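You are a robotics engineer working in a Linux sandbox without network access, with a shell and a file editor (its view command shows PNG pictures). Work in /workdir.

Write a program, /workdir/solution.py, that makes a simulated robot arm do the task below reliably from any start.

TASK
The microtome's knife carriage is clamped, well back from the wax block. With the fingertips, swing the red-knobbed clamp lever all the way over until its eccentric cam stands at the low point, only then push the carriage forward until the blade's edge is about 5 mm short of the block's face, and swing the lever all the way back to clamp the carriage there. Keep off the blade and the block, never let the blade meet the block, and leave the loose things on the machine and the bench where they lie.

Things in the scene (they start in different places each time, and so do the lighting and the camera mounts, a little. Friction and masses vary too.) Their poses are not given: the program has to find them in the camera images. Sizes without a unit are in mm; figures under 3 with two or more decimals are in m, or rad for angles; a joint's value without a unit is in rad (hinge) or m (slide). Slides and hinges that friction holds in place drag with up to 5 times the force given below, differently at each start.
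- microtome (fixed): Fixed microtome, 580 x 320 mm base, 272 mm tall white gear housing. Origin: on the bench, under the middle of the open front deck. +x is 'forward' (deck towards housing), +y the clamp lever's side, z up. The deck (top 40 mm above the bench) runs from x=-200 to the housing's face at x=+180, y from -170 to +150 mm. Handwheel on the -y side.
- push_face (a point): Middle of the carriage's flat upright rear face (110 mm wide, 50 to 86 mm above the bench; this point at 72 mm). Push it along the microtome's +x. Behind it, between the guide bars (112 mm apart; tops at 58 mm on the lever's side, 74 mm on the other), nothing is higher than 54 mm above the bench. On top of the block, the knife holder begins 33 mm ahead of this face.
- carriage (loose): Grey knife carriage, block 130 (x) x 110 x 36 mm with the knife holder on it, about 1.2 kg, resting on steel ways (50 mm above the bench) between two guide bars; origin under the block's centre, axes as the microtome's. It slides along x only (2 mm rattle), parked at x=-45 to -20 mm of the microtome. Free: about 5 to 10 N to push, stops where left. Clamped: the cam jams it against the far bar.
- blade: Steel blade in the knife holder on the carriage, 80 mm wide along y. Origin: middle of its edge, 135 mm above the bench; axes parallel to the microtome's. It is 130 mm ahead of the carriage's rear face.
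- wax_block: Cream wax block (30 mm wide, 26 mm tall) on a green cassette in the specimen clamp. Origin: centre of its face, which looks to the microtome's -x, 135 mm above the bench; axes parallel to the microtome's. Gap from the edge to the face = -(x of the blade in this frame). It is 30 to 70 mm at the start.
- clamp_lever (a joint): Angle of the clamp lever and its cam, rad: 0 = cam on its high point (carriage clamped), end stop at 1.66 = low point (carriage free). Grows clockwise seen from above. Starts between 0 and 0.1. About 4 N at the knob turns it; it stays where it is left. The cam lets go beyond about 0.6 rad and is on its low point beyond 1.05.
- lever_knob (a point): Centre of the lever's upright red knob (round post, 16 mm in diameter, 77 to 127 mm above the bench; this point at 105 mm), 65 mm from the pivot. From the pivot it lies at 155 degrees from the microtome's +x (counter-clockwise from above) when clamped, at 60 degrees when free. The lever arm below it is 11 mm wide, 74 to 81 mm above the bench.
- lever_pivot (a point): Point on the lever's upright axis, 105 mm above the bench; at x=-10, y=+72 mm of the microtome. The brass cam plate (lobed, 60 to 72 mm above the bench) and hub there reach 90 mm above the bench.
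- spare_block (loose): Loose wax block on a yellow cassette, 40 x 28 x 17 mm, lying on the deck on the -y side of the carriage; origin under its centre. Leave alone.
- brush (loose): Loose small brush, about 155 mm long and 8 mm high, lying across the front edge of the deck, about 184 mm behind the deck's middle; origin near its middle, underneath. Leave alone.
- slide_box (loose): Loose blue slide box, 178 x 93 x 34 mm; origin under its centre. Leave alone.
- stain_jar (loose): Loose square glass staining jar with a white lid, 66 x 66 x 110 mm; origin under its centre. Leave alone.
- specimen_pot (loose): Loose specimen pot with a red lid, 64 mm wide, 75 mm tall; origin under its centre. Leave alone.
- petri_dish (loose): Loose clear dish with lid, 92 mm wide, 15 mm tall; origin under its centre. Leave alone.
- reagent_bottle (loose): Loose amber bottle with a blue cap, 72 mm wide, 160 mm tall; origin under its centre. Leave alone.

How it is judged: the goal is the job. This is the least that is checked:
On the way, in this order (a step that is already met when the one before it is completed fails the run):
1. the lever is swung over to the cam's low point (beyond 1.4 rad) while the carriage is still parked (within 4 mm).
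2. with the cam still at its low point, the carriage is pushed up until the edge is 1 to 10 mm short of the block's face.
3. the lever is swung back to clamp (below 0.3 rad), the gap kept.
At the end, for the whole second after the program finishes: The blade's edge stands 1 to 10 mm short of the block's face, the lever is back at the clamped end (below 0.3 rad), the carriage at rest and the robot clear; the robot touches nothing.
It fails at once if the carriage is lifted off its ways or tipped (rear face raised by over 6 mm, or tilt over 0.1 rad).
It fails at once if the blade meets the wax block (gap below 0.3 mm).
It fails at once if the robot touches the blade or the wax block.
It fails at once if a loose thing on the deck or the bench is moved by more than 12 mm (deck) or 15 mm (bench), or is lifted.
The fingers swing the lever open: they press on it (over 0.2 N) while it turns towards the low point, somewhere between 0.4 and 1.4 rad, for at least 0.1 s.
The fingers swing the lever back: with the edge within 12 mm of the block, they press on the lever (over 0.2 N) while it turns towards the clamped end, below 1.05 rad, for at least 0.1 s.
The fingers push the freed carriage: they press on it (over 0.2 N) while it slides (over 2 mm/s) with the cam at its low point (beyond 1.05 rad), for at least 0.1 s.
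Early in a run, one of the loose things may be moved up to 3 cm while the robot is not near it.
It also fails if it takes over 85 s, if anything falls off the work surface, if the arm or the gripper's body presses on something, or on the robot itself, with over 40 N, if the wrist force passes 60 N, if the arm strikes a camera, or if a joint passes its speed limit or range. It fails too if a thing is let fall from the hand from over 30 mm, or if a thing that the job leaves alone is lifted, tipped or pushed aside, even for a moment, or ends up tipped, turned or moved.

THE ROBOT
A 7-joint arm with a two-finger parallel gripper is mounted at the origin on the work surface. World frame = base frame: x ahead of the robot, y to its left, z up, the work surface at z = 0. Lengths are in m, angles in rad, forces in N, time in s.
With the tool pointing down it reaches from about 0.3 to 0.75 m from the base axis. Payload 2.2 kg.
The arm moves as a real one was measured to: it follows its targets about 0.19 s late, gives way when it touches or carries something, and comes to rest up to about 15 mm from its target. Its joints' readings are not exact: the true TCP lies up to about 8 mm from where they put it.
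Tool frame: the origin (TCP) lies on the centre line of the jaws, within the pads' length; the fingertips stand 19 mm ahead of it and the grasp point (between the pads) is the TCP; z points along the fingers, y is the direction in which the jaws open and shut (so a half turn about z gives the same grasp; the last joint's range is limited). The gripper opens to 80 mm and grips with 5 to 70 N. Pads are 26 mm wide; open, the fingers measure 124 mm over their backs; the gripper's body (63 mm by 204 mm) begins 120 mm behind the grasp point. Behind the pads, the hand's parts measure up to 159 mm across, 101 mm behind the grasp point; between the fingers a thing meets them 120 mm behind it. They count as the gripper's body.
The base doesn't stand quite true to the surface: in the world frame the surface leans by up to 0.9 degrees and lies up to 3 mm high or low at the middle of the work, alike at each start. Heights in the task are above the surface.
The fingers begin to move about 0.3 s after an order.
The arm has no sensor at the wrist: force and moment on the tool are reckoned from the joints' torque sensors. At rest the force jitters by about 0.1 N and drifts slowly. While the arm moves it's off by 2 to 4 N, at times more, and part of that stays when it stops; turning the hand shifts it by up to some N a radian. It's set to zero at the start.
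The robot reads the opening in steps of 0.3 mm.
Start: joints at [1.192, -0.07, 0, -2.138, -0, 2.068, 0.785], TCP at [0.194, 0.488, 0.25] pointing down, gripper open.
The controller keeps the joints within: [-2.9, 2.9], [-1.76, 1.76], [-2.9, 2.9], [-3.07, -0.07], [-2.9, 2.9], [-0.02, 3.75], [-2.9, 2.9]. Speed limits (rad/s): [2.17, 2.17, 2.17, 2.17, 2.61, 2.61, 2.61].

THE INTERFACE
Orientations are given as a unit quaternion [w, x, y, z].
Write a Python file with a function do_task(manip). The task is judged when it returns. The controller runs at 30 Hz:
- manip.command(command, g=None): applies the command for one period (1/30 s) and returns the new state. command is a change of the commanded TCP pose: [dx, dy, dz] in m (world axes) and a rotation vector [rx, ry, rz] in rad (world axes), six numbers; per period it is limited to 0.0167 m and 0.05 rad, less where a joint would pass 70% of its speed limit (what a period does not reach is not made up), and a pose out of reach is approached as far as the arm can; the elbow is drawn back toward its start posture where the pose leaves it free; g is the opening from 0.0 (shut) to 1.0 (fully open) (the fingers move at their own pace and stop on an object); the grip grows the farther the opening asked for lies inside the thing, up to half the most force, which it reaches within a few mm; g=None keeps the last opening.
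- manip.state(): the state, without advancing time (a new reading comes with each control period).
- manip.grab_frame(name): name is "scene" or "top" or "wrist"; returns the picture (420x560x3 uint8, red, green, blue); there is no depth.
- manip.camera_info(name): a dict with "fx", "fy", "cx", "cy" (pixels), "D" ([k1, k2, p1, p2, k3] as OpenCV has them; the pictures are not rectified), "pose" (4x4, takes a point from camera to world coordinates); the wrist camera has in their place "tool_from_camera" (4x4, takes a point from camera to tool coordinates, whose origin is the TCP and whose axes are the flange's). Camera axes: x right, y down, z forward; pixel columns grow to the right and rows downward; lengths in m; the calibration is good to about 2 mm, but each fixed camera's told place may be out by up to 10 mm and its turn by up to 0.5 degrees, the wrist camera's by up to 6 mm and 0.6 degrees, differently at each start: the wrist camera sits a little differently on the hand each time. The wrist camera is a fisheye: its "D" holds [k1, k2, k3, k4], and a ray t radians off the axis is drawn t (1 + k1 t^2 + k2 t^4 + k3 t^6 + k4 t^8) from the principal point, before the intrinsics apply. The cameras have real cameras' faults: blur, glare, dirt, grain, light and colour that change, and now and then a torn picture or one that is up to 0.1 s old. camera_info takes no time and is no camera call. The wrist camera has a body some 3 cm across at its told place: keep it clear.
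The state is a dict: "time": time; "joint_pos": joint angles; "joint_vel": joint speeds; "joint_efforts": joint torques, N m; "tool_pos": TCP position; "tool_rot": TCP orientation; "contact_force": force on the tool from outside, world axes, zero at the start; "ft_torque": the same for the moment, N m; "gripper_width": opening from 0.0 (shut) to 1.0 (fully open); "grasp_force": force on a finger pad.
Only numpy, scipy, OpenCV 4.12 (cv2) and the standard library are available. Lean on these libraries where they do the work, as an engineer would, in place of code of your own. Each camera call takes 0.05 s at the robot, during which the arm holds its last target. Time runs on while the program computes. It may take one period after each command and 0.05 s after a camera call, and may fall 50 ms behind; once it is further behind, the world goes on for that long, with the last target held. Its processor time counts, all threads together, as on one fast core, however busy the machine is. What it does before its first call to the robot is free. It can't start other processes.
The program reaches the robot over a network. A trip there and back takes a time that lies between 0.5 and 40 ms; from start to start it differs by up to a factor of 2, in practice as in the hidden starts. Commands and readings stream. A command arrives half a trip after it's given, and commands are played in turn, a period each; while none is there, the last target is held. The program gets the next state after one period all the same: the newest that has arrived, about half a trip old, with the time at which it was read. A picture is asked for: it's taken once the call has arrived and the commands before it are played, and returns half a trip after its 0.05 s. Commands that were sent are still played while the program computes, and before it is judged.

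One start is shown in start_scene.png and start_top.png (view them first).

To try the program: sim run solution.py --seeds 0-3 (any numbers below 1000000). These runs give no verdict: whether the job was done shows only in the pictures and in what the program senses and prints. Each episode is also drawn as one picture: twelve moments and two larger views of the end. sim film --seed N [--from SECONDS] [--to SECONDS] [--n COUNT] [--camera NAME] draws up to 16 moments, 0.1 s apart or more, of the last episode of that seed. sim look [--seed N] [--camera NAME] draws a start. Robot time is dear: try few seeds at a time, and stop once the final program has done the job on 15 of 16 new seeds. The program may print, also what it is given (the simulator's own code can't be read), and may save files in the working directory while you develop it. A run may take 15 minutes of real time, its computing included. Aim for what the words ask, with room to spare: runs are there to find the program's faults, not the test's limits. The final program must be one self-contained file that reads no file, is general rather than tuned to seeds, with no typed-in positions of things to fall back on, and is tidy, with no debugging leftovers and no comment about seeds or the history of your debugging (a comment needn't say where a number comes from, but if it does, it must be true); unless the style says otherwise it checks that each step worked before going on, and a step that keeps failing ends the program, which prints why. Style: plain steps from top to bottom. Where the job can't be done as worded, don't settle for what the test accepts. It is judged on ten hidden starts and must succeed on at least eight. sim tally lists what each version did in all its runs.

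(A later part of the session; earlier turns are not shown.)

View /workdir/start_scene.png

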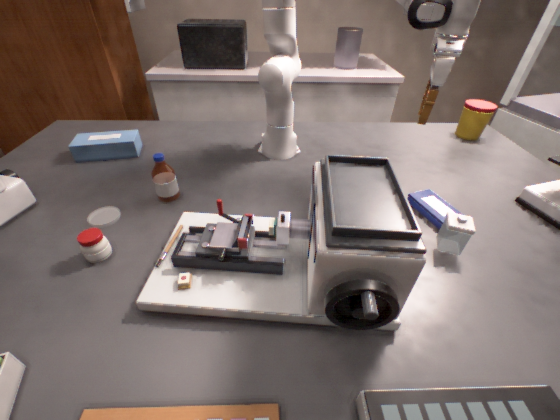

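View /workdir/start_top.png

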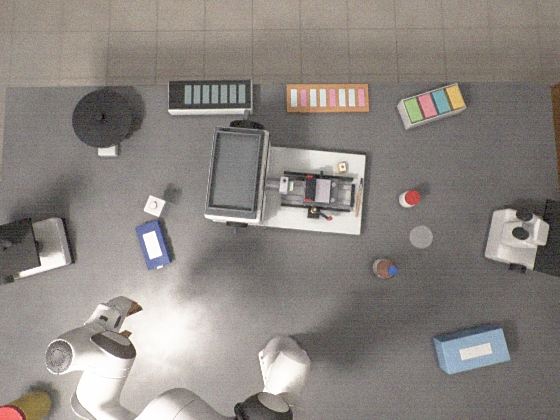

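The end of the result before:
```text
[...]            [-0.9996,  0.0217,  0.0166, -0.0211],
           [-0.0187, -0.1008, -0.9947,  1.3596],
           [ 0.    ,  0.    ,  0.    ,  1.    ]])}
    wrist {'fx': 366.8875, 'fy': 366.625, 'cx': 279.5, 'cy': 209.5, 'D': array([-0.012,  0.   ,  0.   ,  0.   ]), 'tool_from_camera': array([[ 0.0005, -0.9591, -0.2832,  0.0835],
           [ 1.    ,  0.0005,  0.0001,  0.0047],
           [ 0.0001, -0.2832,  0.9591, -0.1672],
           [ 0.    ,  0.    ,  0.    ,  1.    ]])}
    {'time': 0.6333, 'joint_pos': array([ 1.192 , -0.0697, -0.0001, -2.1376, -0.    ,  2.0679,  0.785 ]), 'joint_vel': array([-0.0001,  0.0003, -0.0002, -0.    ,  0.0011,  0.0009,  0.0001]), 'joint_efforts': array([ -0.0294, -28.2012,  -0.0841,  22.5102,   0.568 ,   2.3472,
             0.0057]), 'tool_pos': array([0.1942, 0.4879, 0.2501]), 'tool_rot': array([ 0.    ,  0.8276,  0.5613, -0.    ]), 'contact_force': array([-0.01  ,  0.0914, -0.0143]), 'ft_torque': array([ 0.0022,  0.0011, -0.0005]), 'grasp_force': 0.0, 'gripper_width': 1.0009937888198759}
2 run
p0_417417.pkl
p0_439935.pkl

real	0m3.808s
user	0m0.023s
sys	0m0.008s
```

```bash
cd /workdir; cat > v0.py <<'E'
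import pickle,glob,cv2,numpy as np
out=[]
for f in ['d/p0_439935.pkl','d/p0_417417.pkl']:
    o=pickle.load(open(f,'rb')); c,I=o['top']; I=np.median(I,0).astype(np.uint8)
    X,Y=np.meshgrid(0.9-np.arange(600)*.001,0.45-np.arange(800)*.001,indexing='ij')
    P=np.stack([X,Y,X*0+.04],-1).reshape(-1,3); T=np.linalg.inv(c['pose'])
    K=np.array([[c['fx'],0,c['cx']],[0,c['fy'],c['cy']],[0,0,1]])
    uv=cv2.projectPoints(P,cv2.Rodrigues(T[:3,:3])[0],T[:3,3],K,c['D'])[0].reshape(600,800,2).astype(np.float32)
    out.append(cv2.remap(I,uv,None,cv2.INTER_CUBIC)[...,::-1])
cv2.imwrite('m.png',np.hstack(out))
E
python3 v0.py
```

View /workdir/m.png

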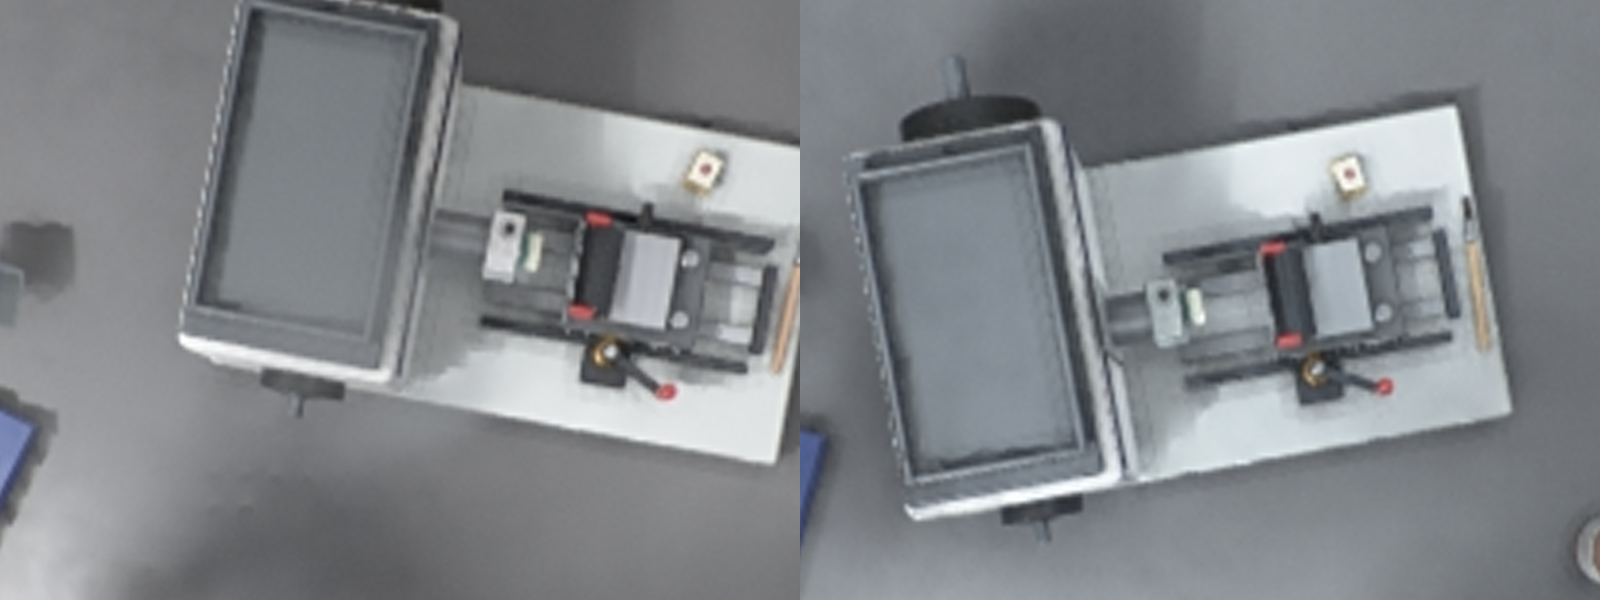

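```bash
cd /workdir; cat > base.py <<'E'
import numpy as np, cv2, pickle
from scipy.spatial.transform import Rotation as Rot
def rot_of(s): return Rot.from_quat(np.roll(s['tool_rot'],-1))
def coarse(c,I):
    px=.004
    X,Y=np.meshgrid(0.2+np.arange(200)*px,-0.6+np.arange(300)*px)
    P=np.stack([X,Y,X*0+.04],-1).reshape(-1,3); T=np.linalg.inv(c['pose'])
    K=np.array([[c['fx'],0,c['cx']],[0,c['fy'],c['cy']],[0,0,1]])
    uv=cv2.projectPoints(P,cv2.Rodrigues(T[:3,:3])[0],T[:3,3],K,c['D'])[0].reshape(*X.shape,2).astype(np.float32)
    g=cv2.remap(cv2.cvtColor(I,cv2.COLOR_RGB2GRAY),uv,None,cv2.INTER_LINEAR).astype(np.float32)
    u,v=np.meshgrid(np.arange(-75,76)*px,np.arange(-75,76)*px)
    best=[]
    for yaw in np.radians(np.arange(0,360,2)):
        x=u*np.cos(yaw)+v*np.sin(yaw); y=-u*np.sin(yaw)+v*np.cos(yaw)
        t=((x>-.2)&(y>-.17)&(y<.15)&~((x>-.16)&(abs(y)<.068))).astype(np.float32)
        m=((x>-.225)&(x<.11)&(y>-.195)&(y<.175)).astype(np.float32)
        r=np.nan_to_num(cv2.matchTemplate(g,t,cv2.TM_CCOEFF_NORMED,mask=m),posinf=0)
        _,s,_,l=cv2.minMaxLoc(r); best.append((s,X[0,l[0]+75],Y[l[1]+75,0],yaw))
    return max(best)
class Arm:
    def __init__(s,m):
        s.m=m; s.s=m.state(); s.p=s.s['tool_pos'].copy(); s.r=rot_of(s.s); s.log=[]
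    def step(s,p,r,g=None):
        s.s=s.m.command(np.r_[p-s.p,(r*s.r.inv()).as_rotvec()],g); s.p=p.copy(); s.r=r; s.log.append((s.p,s.r.as_quat(),s.s))
    def move(s,p,r,g=None,v=.25):
        p0,r0=s.p,s.r; w=(r*r0.inv()).as_rotvec()
        n=int(30*max(.4,np.linalg.norm(p-p0)/v*1.57,np.linalg.norm(w)/1.*1.57))
        for i in range(1,n+1):
            a=.5-.5*np.cos(np.pi*i/n); s.step(p0+a*(p-p0),Rot.from_rotvec(a*w)*r0,g)
    def wait(s,t):
        for i in range(int(t*30)): s.step(s.p,s.r)
def down(yaw,tilt=0): return Rot.from_euler('z',yaw)*Rot.from_euler('x',np.pi)*Rot.from_euler('y',tilt)
E
cat base.py > p1.py; cat >> p1.py <<'E'
def do_task(m):
    np.set_printoptions(precision=4,suppress=True)
    c=coarse(m.camera_info('top'),m.grab_frame('top')); print(c,m.state()['time'])
    _,x,y,yaw=c; R=Rot.from_euler('z',yaw); W=lambda *p:R.apply(p)+[x,y,0]
    a=Arm(m); a.move(a.p+[0,0,.13],a.r)
    a.move(np.array([.48,.15,.38]),down(.4))
    a.move(W(0,.05,.38),down(yaw-np.pi/2))
    out=[]
    for p,ya,t,g in [((0,.07,.25),-90,0,1),((.03,.07,.19),-90,0,1),((-.04,0,.21),0,0,1),((-.01,0,.19),0,0,1),((-.10,0,.21),0,0,0),((-.13,0,.16),0,25,0),((-.069,.1,.17),-25,0,.5)]:
        a.move(W(*p),down(yaw+np.radians(ya),np.radians(t)),g); a.wait(1)
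        print(a.s['time'],a.s['tool_pos']-a.p,(rot_of(a.s)*a.r.inv()).as_rotvec(),a.s['contact_force'],a.s['joint_pos'])
        out.append((a.s,[m.grab_frame('wrist') for _ in range(3)],m.grab_frame('scene')))
    pickle.dump((c,m.camera_info('wrist'),out,a.log),open('d/p1_%d.pkl'%round(np.degrees(yaw)),'wb'))
E
sim run p1.py --seeds 0-1; ls d
```

```text
seed 0: ran (23.47 s, 1.3 s of it while the program computed)
  peaks (forces smoothed over 0.04 s; joint_speed as a share of its limit): {'wrist_N': 1.99, 'joint_speed': 0.53}
  printed:
    (0.6724279522895813, np.float64(0.6160000000000001), np.float64(-0.15599999999999997), np.float64(1.3962634015954636)) 1.3167
    8.6167 [ 0.0008 -0.0028 -0.0049] [-0.0122  0.0238 -0.0019] [ 4.7905 -5.6008  0.2479] [-0.0488  0.0759 -0.21   -1.9708 -0.0023  2.0252  0.704 ]
    10.3167 [-0.0018 -0.003  -0.0041] [-0.0115  0.0207  0.0187] [ 4.4519 -6.4201  0.5047] [-0.0921  0.1207 -0.1143 -2.0715 -0.0023  2.1737  0.7364]
    14.05 [-0.0011  0.0021 -0.0025] [-0.0041 -0.0121 -0.0153] [-2.7683  0.3848 -0.075 ] [-0.3129  0.2914  0.0057 -1.781  -0.0023  2.0852 -0.9023]
    15.75 [-0.001   0.0017 -0.0003] [0.0089 0.0105 0.0141] [-2.163  -0.2515  0.2779] [-0.2859  0.3195  0.0247 -1.7816 -0.0023  2.0886 -0.8867]
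    17.6167 [-0.0027 -0.0014 -0.0024] [-0.0132 -0.0072 -0.0098] [-1.8244 -0.5613 -0.3012] [-0.3815  0.3248 -0.023  -1.7319 -0.0023  2.0684 -1.0037]
    19.5833 [-0.0019 -0.0004 -0.0039] [-0.0218  0.002   0.0003] [-1.258   0.6545  1.7317] [-0.6617  0.554   0.0807 -1.5277  0.3541  1.8881 -1.3456]
    21.8167 [ 0.0045  0.0023 -0.0033] [0.0285 0.0064 0.0085] [1.1068 1.1508 0.6195] [-0.4405  0.107   0.0506 -2.1429  0.0233  2.2328 -0.5881]
seed 1: ran (22.74 s, 1.27 s of it while the program computed)
  peaks (forces smoothed over 0.04 s; joint_speed as a share of its limit): {'wrist_N': 1.91, 'joint_speed': 0.54}
  printed:
    (0.720425009727478, np.float64(0.5960000000000001), np.float64(-0.039999999999999925), np.float64(1.7453292519943295)) 1.3333
    8.0 [ 0.0003 -0.0047 -0.0033] [-0.0272  0.0209 -0.0092] [-4.2063 -0.3777  0.884 ] [ 0.1205 -0.0376 -0.2121 -2.1038 -0.0414  2.0482  0.5476]
    9.6917 [-0.0012 -0.0047 -0.0035] [-0.0204  0.0185  0.0188] [-3.3313  0.4933  0.576 ] [ 0.0725  0.0023 -0.1157 -2.2208 -0.0261  2.2055  0.5641]
    13.4167 [-0.002  -0.0025 -0.0026] [-0.0226 -0.0104 -0.0102] [0.6104 2.888  1.425 ] [-0.1023  0.198  -0.0264 -1.9141 -0.0187  2.125  -1.0685]
    15.1083 [-0.0011 -0.0035 -0.    ] [-0.013   0.0144  0.0192] [ 0.8825  2.1718 -0.0696] [-0.0906  0.2145  0.0075 -1.9318 -0.0187  2.1331 -1.0527]
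    16.9667 [-0.0026 -0.0038 -0.0027] [-0.0214 -0.0079 -0.0072] [0.6628 1.7458 0.4559] [-0.188   0.2596 -0.0364 -1.8276 -0.0113  2.0993 -1.1706]
    18.925 [-0.0016 -0.0008 -0.0038] [-0.019  -0.0039  0.0005] [ 1.4197  0.2277 -1.3733] [-0.4561  0.5571  0.0571 -1.5111  0.3262  1.8181 -1.4856]
    21.15 [ 0.0038  0.0027 -0.0031] [0.0275 0.0111 0.0076] [ 1.309  -0.471   0.7174] [-0.2893  0.0476  0.045  -2.2198  0.028   2.2496 -0.7938]
seed 0 drawn, picture: /workdir/pics/film_4_0.png
seed 1 drawn, picture: /workdir/pics/film_4_1.png
2 run
p0_417417.pkl
p0_439935.pkl
p1_100.pkl
p1_80.pkl
```

```bash
cd /workdir; python3 -c "
import cv2,numpy as np,pickle
for k in (80,100):
  o=pickle.load(open(f'd/p1_{k}.pkl','rb'))[2]
  I=[x[1][0][...,::-1] for x in o]+[o[5][2][...,::-1],o[6][2][...,::-1]]
  cv2.imwrite(f'm{k}.png',np.vstack([np.hstack(I[k:k+3]) for k in (0,3,6)]))"
```

View /workdir/m80.png

View /workdir/m100.png

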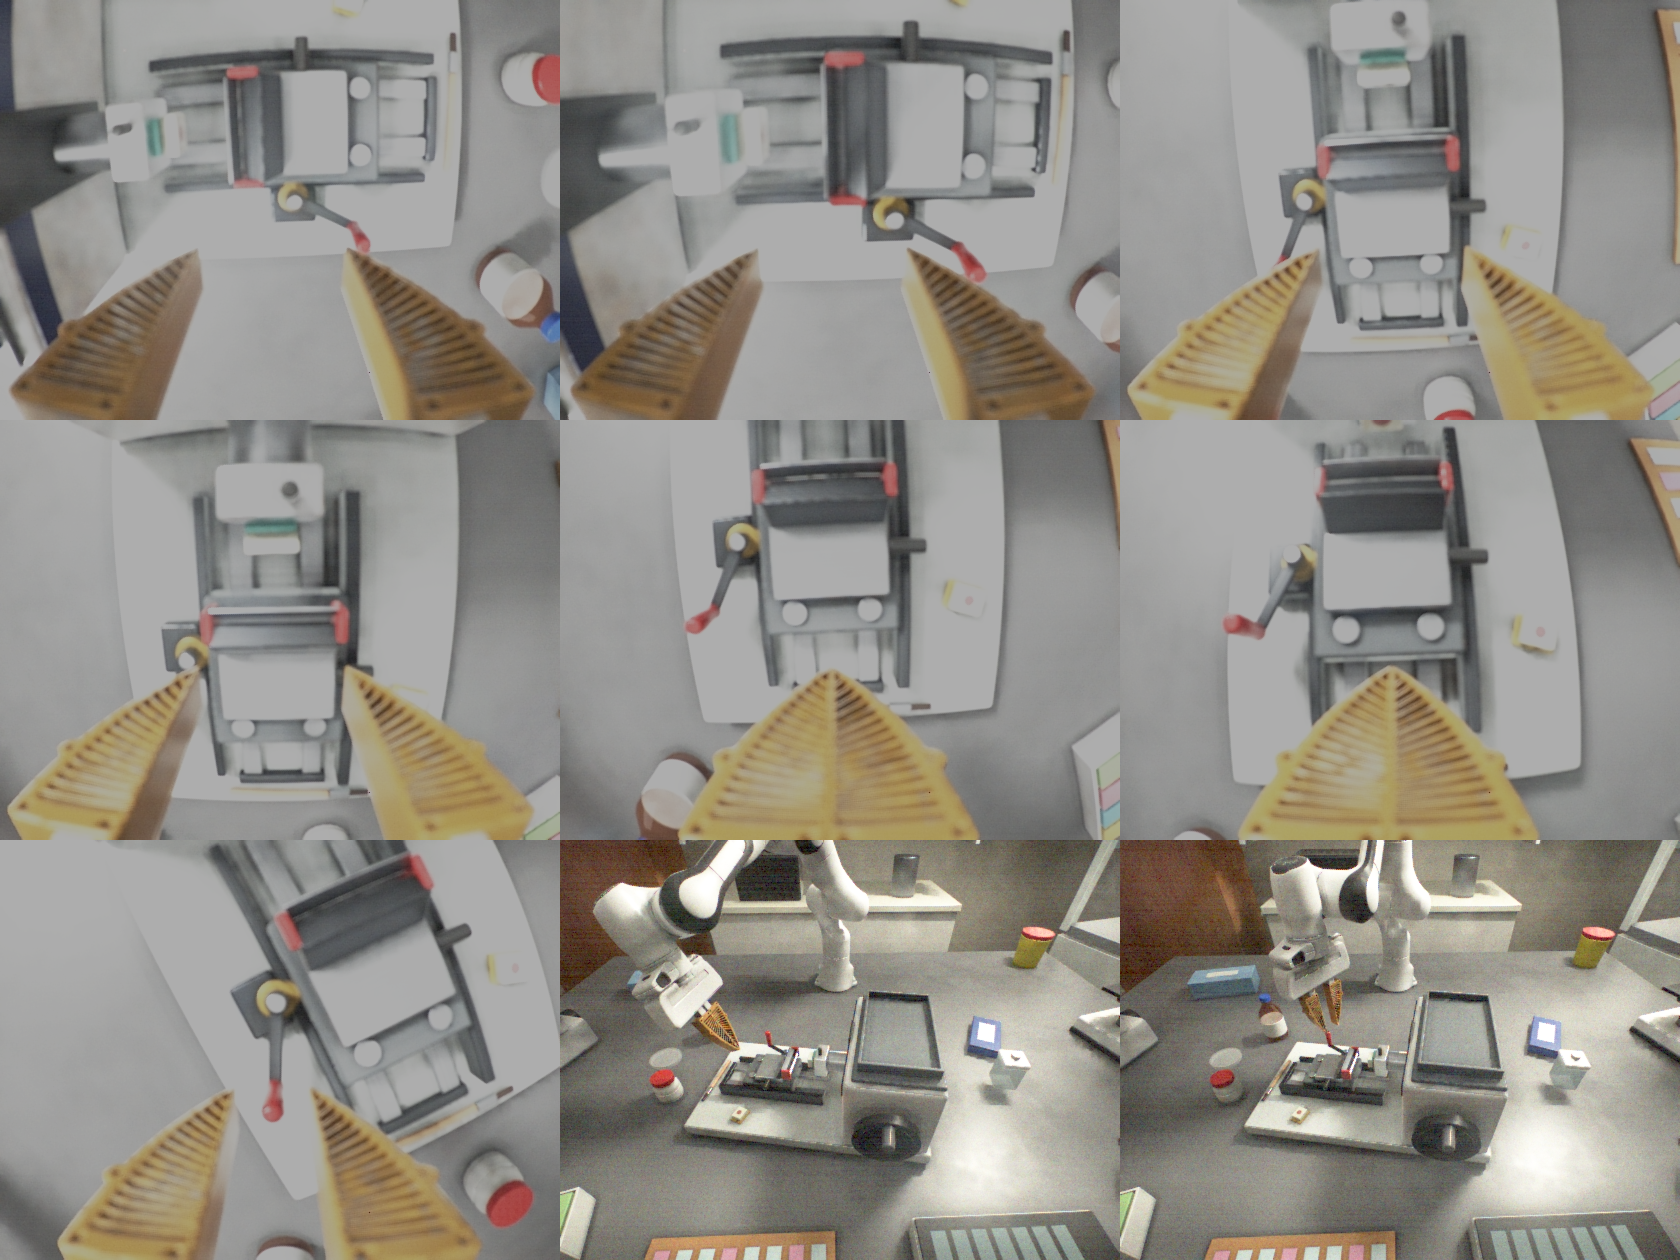

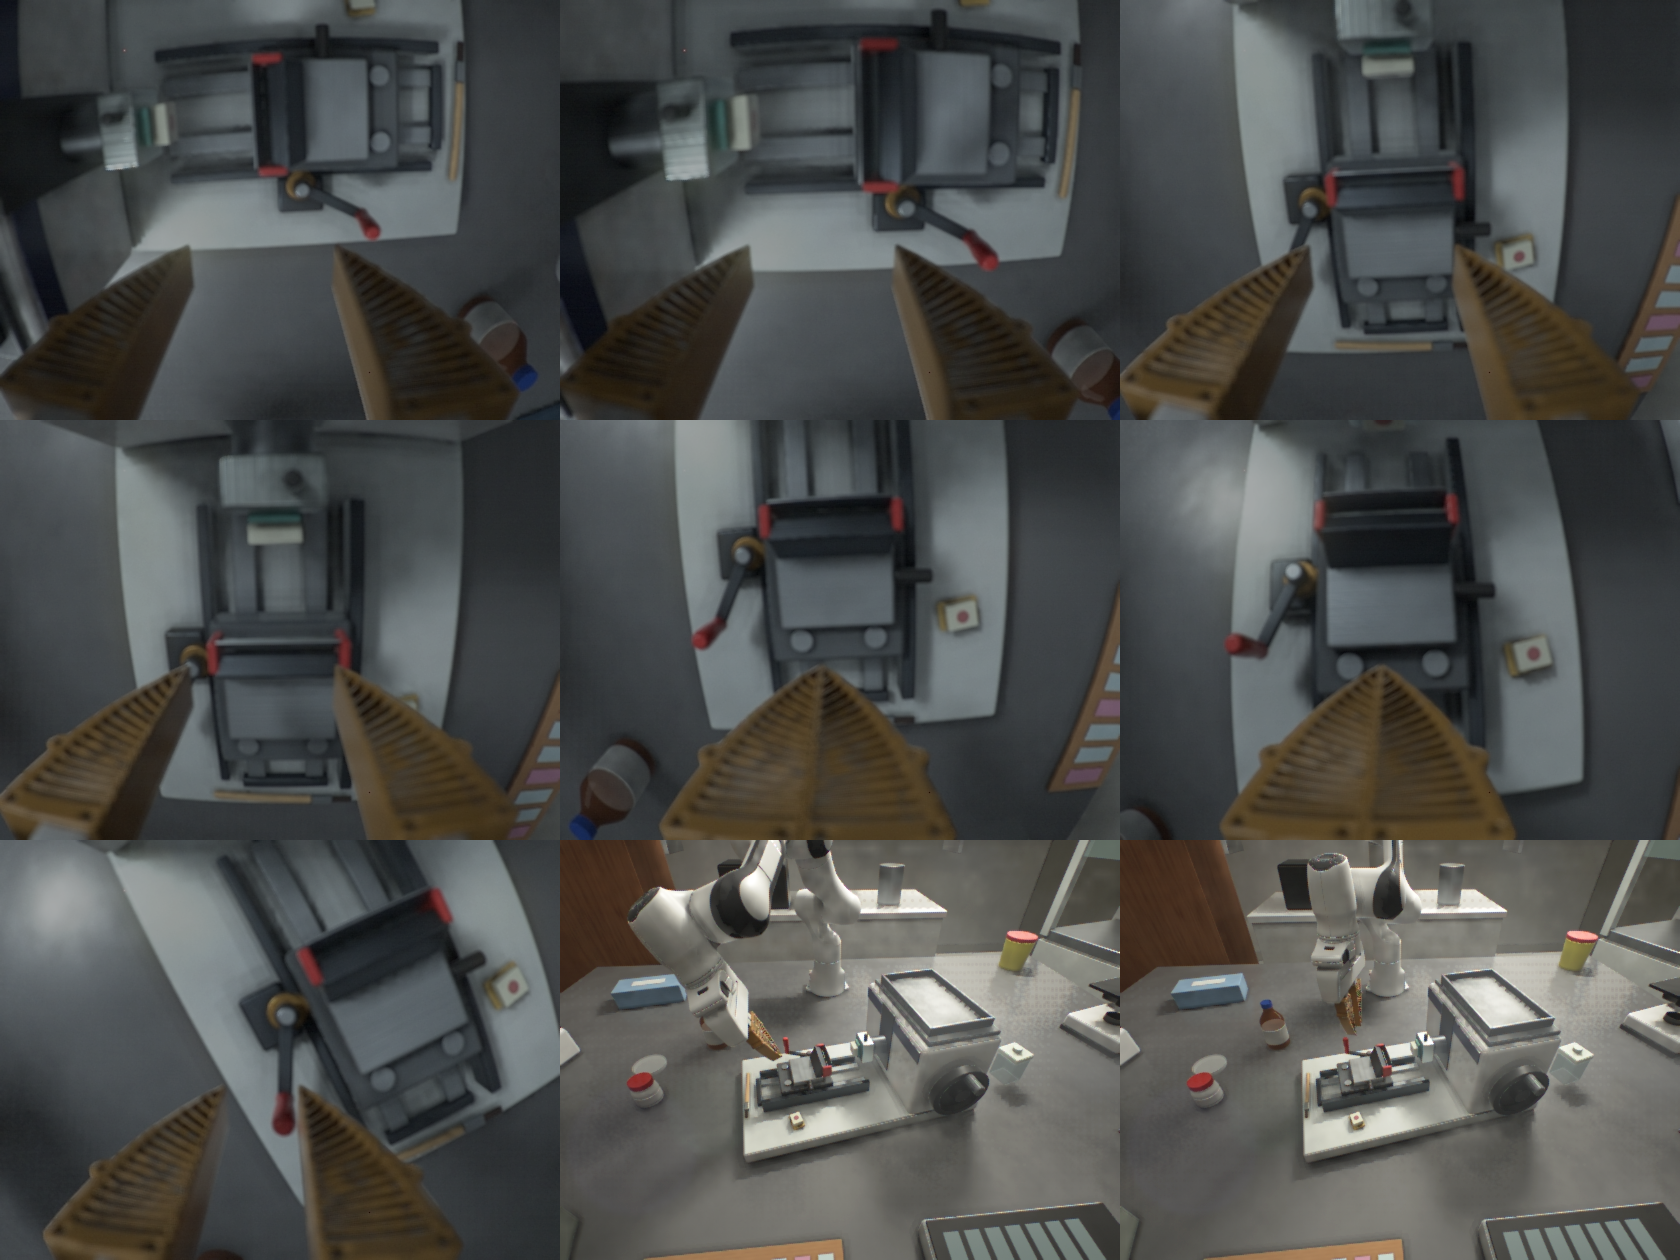

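```bash
cd /workdir; cat > vl.py <<'E'
from base import *
def campose(s,ci):
    T=np.eye(4); T[:3,:3]=rot_of(s).as_matrix(); T[:3,3]=s['tool_pos']; return T@ci['tool_from_camera']
def Kof(c): return np.array([[c['fx'],0,c['cx']],[0,c['fy'],c['cy']],[0,0,1]])
def proj(P,T,ci):
    Q=(P.reshape(-1,3)-T[:3,3])@T[:3,:3]
    return cv2.fisheye.projectPoints(Q[None],np.zeros(3),np.zeros(3),Kof(ci),ci['D'])[0].reshape(*P.shape[:-1],2)
def M(c):
    T=np.eye(4); T[:3,:3]=Rot.from_euler('z',c[3]).as_matrix(); T[:2,3]=c[1:3]; return T
def rect(I,T,ci,x0,x1,y0,y1,z,px):
    X,Y=np.meshgrid(np.arange(x0,x1-1e-9,px),np.arange(y1,y0+1e-9,-px))
    return cv2.remap(I,proj(np.stack([X,Y,X*0+z],-1),T,ci).astype(np.float32),None,cv2.INTER_CUBIC)
E
python3 -c "
from vl import *
rows=[]
for k in (80,100):
  c,ci,o,_=pickle.load(open(f'd/p1_{k}.pkl','rb'));r=[]
  for j in (0,1,2,3):
    I=np.mean(o[j][1],0); I=np.clip(I*250/np.percentile(I,99.5),0,255).astype(np.uint8)
    T=np.linalg.inv(M(c))@campose(o[j][0],ci); print(T[:3,3])
    r.append(rect(I,T,ci,-.03,.17,-.06,.06,.135,.00025))
  rows.append(np.vstack(r))
cv2.imwrite('m.png',np.hstack(rows)[...,::-1])"
```

View /workdir/m.png

```text
[-0.00487703 -0.01835952  0.41049321]
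[ 0.02604412 -0.01543579  0.3515416 ]
[ 0.045644   -0.0024252   0.37460211]
[ 0.07397985 -0.00431723  0.35740648]
[-0.00635786 -0.01717003  0.41184029]
[ 0.02520666 -0.01518768  0.3519375 ]
[ 0.04534254 -0.00213265  0.37258541]
[ 0.07207053 -0.00421357  0.35623897]
```

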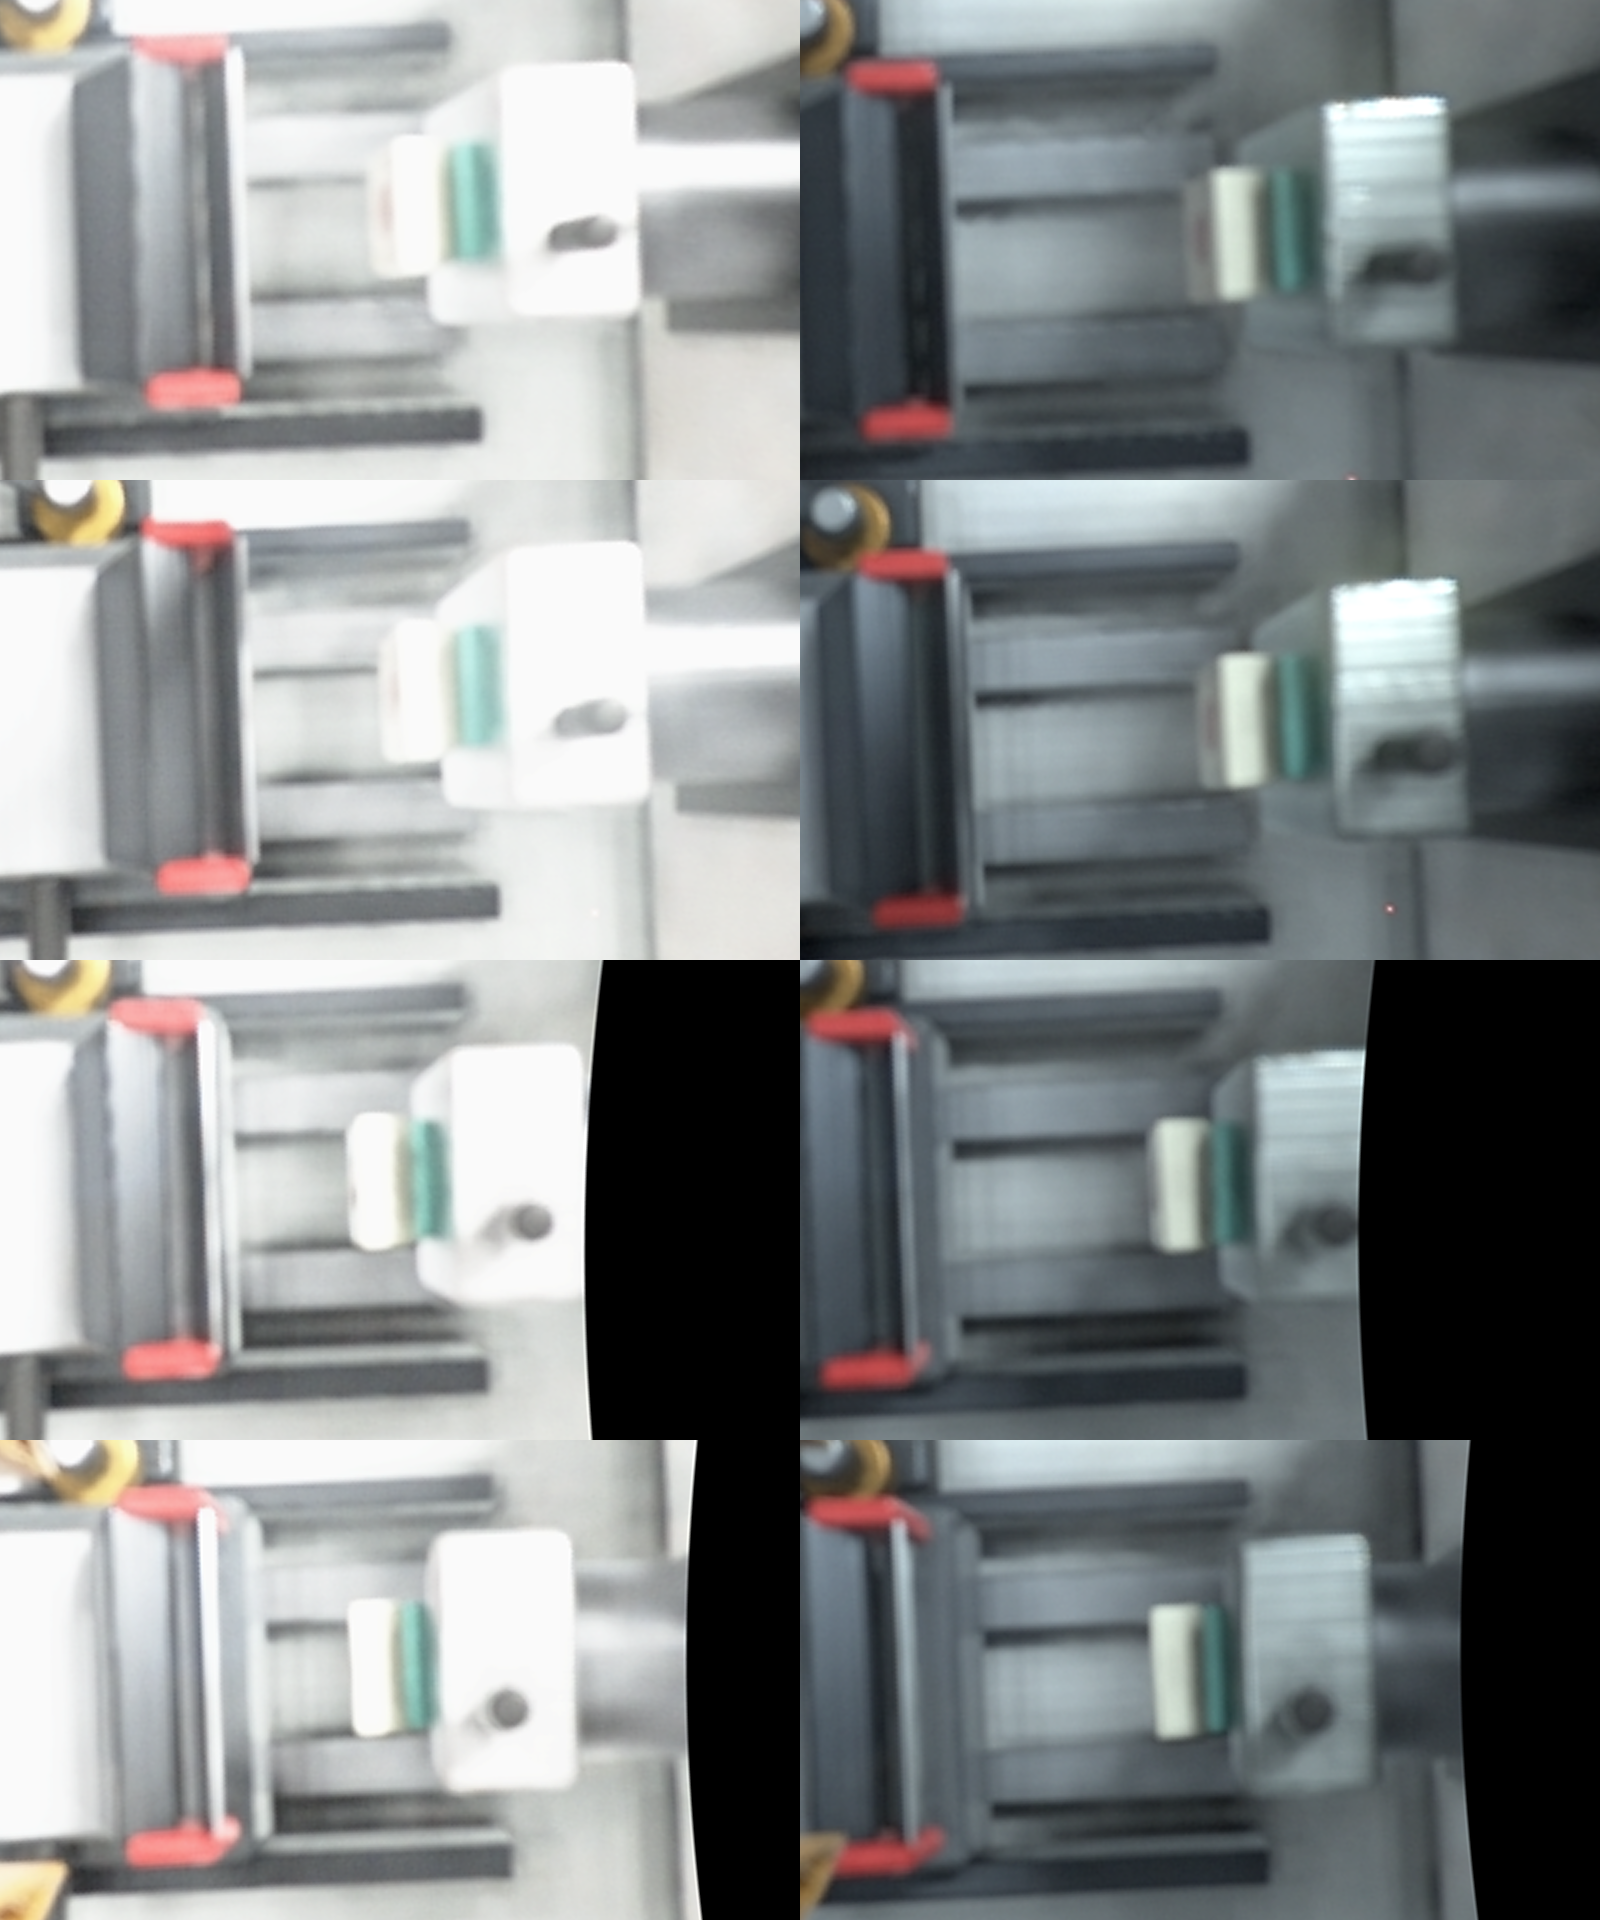

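```bash
cd /workdir; for s in $(seq 0 15); do f=$(sim look --seed $s --camera wrist | cut -d' ' -f2); cp $f d/w$s.png; done
cat > v1.py <<'E'
from vl import *
c,ci,o,_=pickle.load(open(f'd/p1_80.pkl','rb'))
print(proj(np.array([[x,y,.019] for x in (.013,.009,0,-.009) for y in (-.04,.04)]),ci['tool_from_camera'],ci))
T=[];A=[]
for s in range(16):
    I=cv2.imread(f'd/w{s}.png'); f=cv2.GaussianBlur(I.astype(np.float32),(0,0),.8); b,g,r=cv2.split(f)
    k=(r-b)/(r+b+10); m=((k>.15)&(g>b)).astype(np.uint8)
    n,L,st,_=cv2.connectedComponentsWithStats(m); tips=[]
    for u in (130,410):
        v_,u_=np.nonzero(L==L[340,u]); t=v_<=v_.min()+2; tips+= [u_[t].mean(),v_.min()]
    print(s,np.round(tips,1),round(tips[2]-tips[0],1)); A.append(tips)
    Z=cv2.resize(I[215:315,165:385],None,fx=2,fy=2,interpolation=cv2.INTER_CUBIC)
    for u,v in np.reshape(tips,(2,2)): cv2.circle(Z,(int((u-165)*2),int((v-215)*2)),2,(255,0,0),-1)
    T.append(Z)
print(np.mean(A,0),np.std(A,0))
cv2.imwrite('m.png',np.vstack([np.hstack(T[k:k+4]) for k in range(0,16,4)]))
E
python3 v1.py
```

View /workdir/m.png

```text
[[198.33930991 236.50413846]
 [343.79160248 236.74721399]
 [198.86519398 243.233048  ]
 [343.36319517 243.51573801]
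 [200.0885614  258.0171664 ]
 [342.36767916 258.38218235]
 [201.35855147 272.28959848]
 [341.33569369 272.72748438]]
0 [193.7 250.  349.7 248. ] 156.0
1 [180.2 252.  341.2 249. ] 161.0
2 [195.6 247.  347.7 248. ] 152.1
3 [191.3 242.  346.9 243. ] 155.7
4 [192.3 240.  279.5   0. ] 87.2
5 [195.  232.  348.6 232. ] 153.7
6 [189.1 251.  349.7 248. ] 160.6
7 [189.6 244.  347.  247. ] 157.4
8 [188.3 246.  279.5   0. ] 91.2
9 [194.  244.  351.6 242. ] 157.7
10 [185.  248.  339.5 247. ] 154.5
11 [195.3 250.  350.4 251. ] 155.1
12 [188.3 242.  349.  244. ] 160.7
13 [196.4 243.  353.6 243. ] 157.2
14 [194.6 247.  349.9 248. ] 155.3
15 [180.8 245.  350.8 252. ] 170.0
[190.58459664 245.1875     339.67158962 215.125     ] [ 4.92984908  4.81168824 23.00086791 81.43315894]
```

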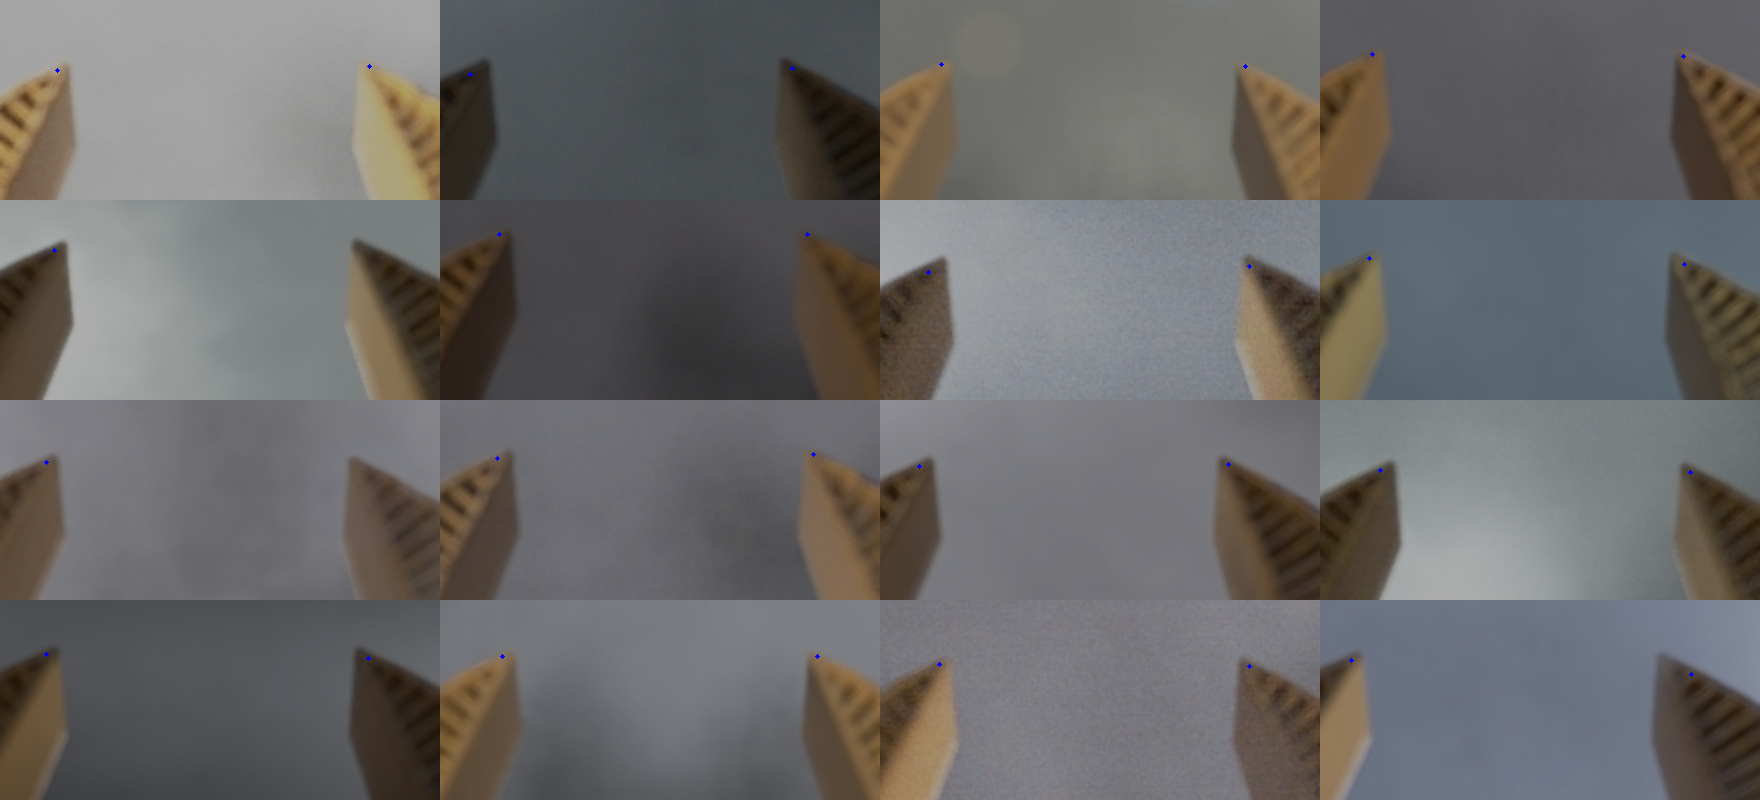

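```bash
cd /workdir; cat > v2.py <<'E'
from vl import *
from scipy.ndimage import map_coordinates
import time
np.set_printoptions(precision=1,suppress=True)
c,ci,o,_=pickle.load(open(f'd/p1_80.pkl','rb'))
def fit(I,hw,sl,hw2,t0):
    f=cv2.GaussianBlur(np.log(I.astype(np.float32)+10),(0,0),1.2)
    G=np.sqrt(np.sqrt((cv2.Sobel(f,-1,1,0)**2+cv2.Sobel(f,-1,0,1)**2).sum(2)))
    C=np.array([[hw,.04+t0+sl*.025,-.006],[hw,.04+t0,.019],[hw,.04,.019],[-hw,.04,.019],[-hw2,.04,-.011]])
    P=np.vstack([np.linspace(C[i],C[i+1],12) for i in (0,2,3)]); P=np.vstack([P,P*[1,-1,1]])
    S=np.mgrid[-9:9.1:.75,-9:9.1:.75,-7:7.1:1].reshape(3,-1).T/1000
    uv=proj(P[None]-S[:,None],ci['tool_from_camera'],ci)
    sc=map_coordinates(G,[uv[...,1],uv[...,0]],order=1).mean(1); k=sc.argmax()
    return sc[k],S[k]*1000,uv[k]
Is=[cv2.imread(f'd/w{s}.png') for s in range(16)]
res=[]
for hw in (.011,.012,.013):
  for sl in (.2,.25,.3):
    for t0 in (0,.001):
      r=[fit(I,hw,sl,.013,t0) for I in Is[::2]]; res.append((np.mean([x[0] for x in r]),hw,sl,t0)); print(res[-1],np.mean([x[1] for x in r],0))
_,hw,sl,t0=max(res);T=[]
for I in Is:
    sc,S,uv=fit(I,hw,sl,.013,t0);print(round(sc,2),S)
    Z=cv2.resize(I[215:335,165:385],None,fx=2,fy=2,interpolation=cv2.INTER_CUBIC)
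    for u,v in uv: cv2.circle(Z,(int((u-164.5)*2),int((v-214.5)*2)),1,(255,0,0),-1)
    T.append(Z)
cv2.imwrite('m.png',np.vstack([np.hstack(T[k:k+4]) for k in range(0,16,4)]))
T=[]
for k in (80,100):
  c,ci,o,_=pickle.load(open(f'd/p1_{k}.pkl','rb'))
  for j in range(7):
    I=np.median(o[j][1],0).astype(np.uint8); a=cv2.cvtColor(cv2.GaussianBlur(I.astype(np.float32)/255,(0,0),1),cv2.COLOR_RGB2Lab)[...,1]; a-=np.median(a)
    if j in (3,4,6):T.append(np.clip(128+a*4,0,255))
cv2.imwrite('m2.png',np.vstack([np.hstack(T[:3]),np.hstack(T[3:])]))
E
python3 v2.py
```

View /workdir/m.png

View /workdir/m2.png

```text
(np.float32(0.92220134), 0.011, 0.2, 0) [3.5 1.1 0.9]
(np.float32(0.92768943), 0.011, 0.2, 0.001) [2.3 1.  1.4]
(np.float32(0.9254632), 0.011, 0.25, 0) [2.  0.8 2.1]
(np.float32(0.9395419), 0.011, 0.25, 0.001) [1.6 1.  1.6]
(np.float32(0.9332669), 0.011, 0.3, 0) [1.3 1.  1.9]
(np.float32(0.95452976), 0.011, 0.3, 0.001) [1.  1.2 1.9]
(np.float32(0.9331379), 0.012, 0.2, 0) [2.8 1.1 1.6]
(np.float32(0.94126517), 0.012, 0.2, 0.001) [1.8 1.1 2.1]
(np.float32(0.9384359), 0.012, 0.25, 0) [2.5 1.  1.6]
(np.float32(0.95853937), 0.012, 0.25, 0.001) [1.1 1.2 2. ]
(np.float32(0.95037246), 0.012, 0.3, 0) [1.6 1.1 1.6]
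(np.float32(0.97236395), 0.012, 0.3, 0.001) [1.4 1.2 2.2]
(np.float32(0.93665195), 0.013, 0.2, 0) [3.1 1.1 2. ]
(np.float32(0.95255005), 0.013, 0.2, 0.001) [1.5 1.1 3. ]
(np.float32(0.94955707), 0.013, 0.25, 0) [1.7 1.  2.9]
(np.float32(0.96927893), 0.013, 0.25, 0.001) [1.7 1.2 2.6]
(np.float32(0.96389025), 0.013, 0.3, 0) [1.4 1.1 2.8]
(np.float32(0.98203427), 0.013, 0.3, 0.001) [2.1 1.  1.9]
0.8 [5.2 0.  1. ]
1.09 [2.2 4.5 4. ]
0.8 [5.2 0.  0. ]
0.92 [1.5 0.8 2. ]
1.23 [-2.2  0.   2. ]
0.86 [-3.8 -0.8 -1. ]
1.04 [ 0.  -0.8  7. ]
0.92 [2.2 2.2 1. ]
0.96 [1.5 3.  3. ]
0.87 [ 1.5 -1.5  1. ]
1.12 [ 3.8  5.2 -1. ]
1.19 [ 4.5 -1.5  1. ]
1.04 [-0.8  1.5  3. ]
0.84 [ 0.  -2.2  4. ]
0.88 [ 3.8 -0.8  0. ]
0.95 [-0.8  6.8  6. ]
[ WARN:0@14.404] global loadsave.cpp:1063 imwrite_ Unsupported depth image for selected encoder is fallbacked to CV_8U.
```

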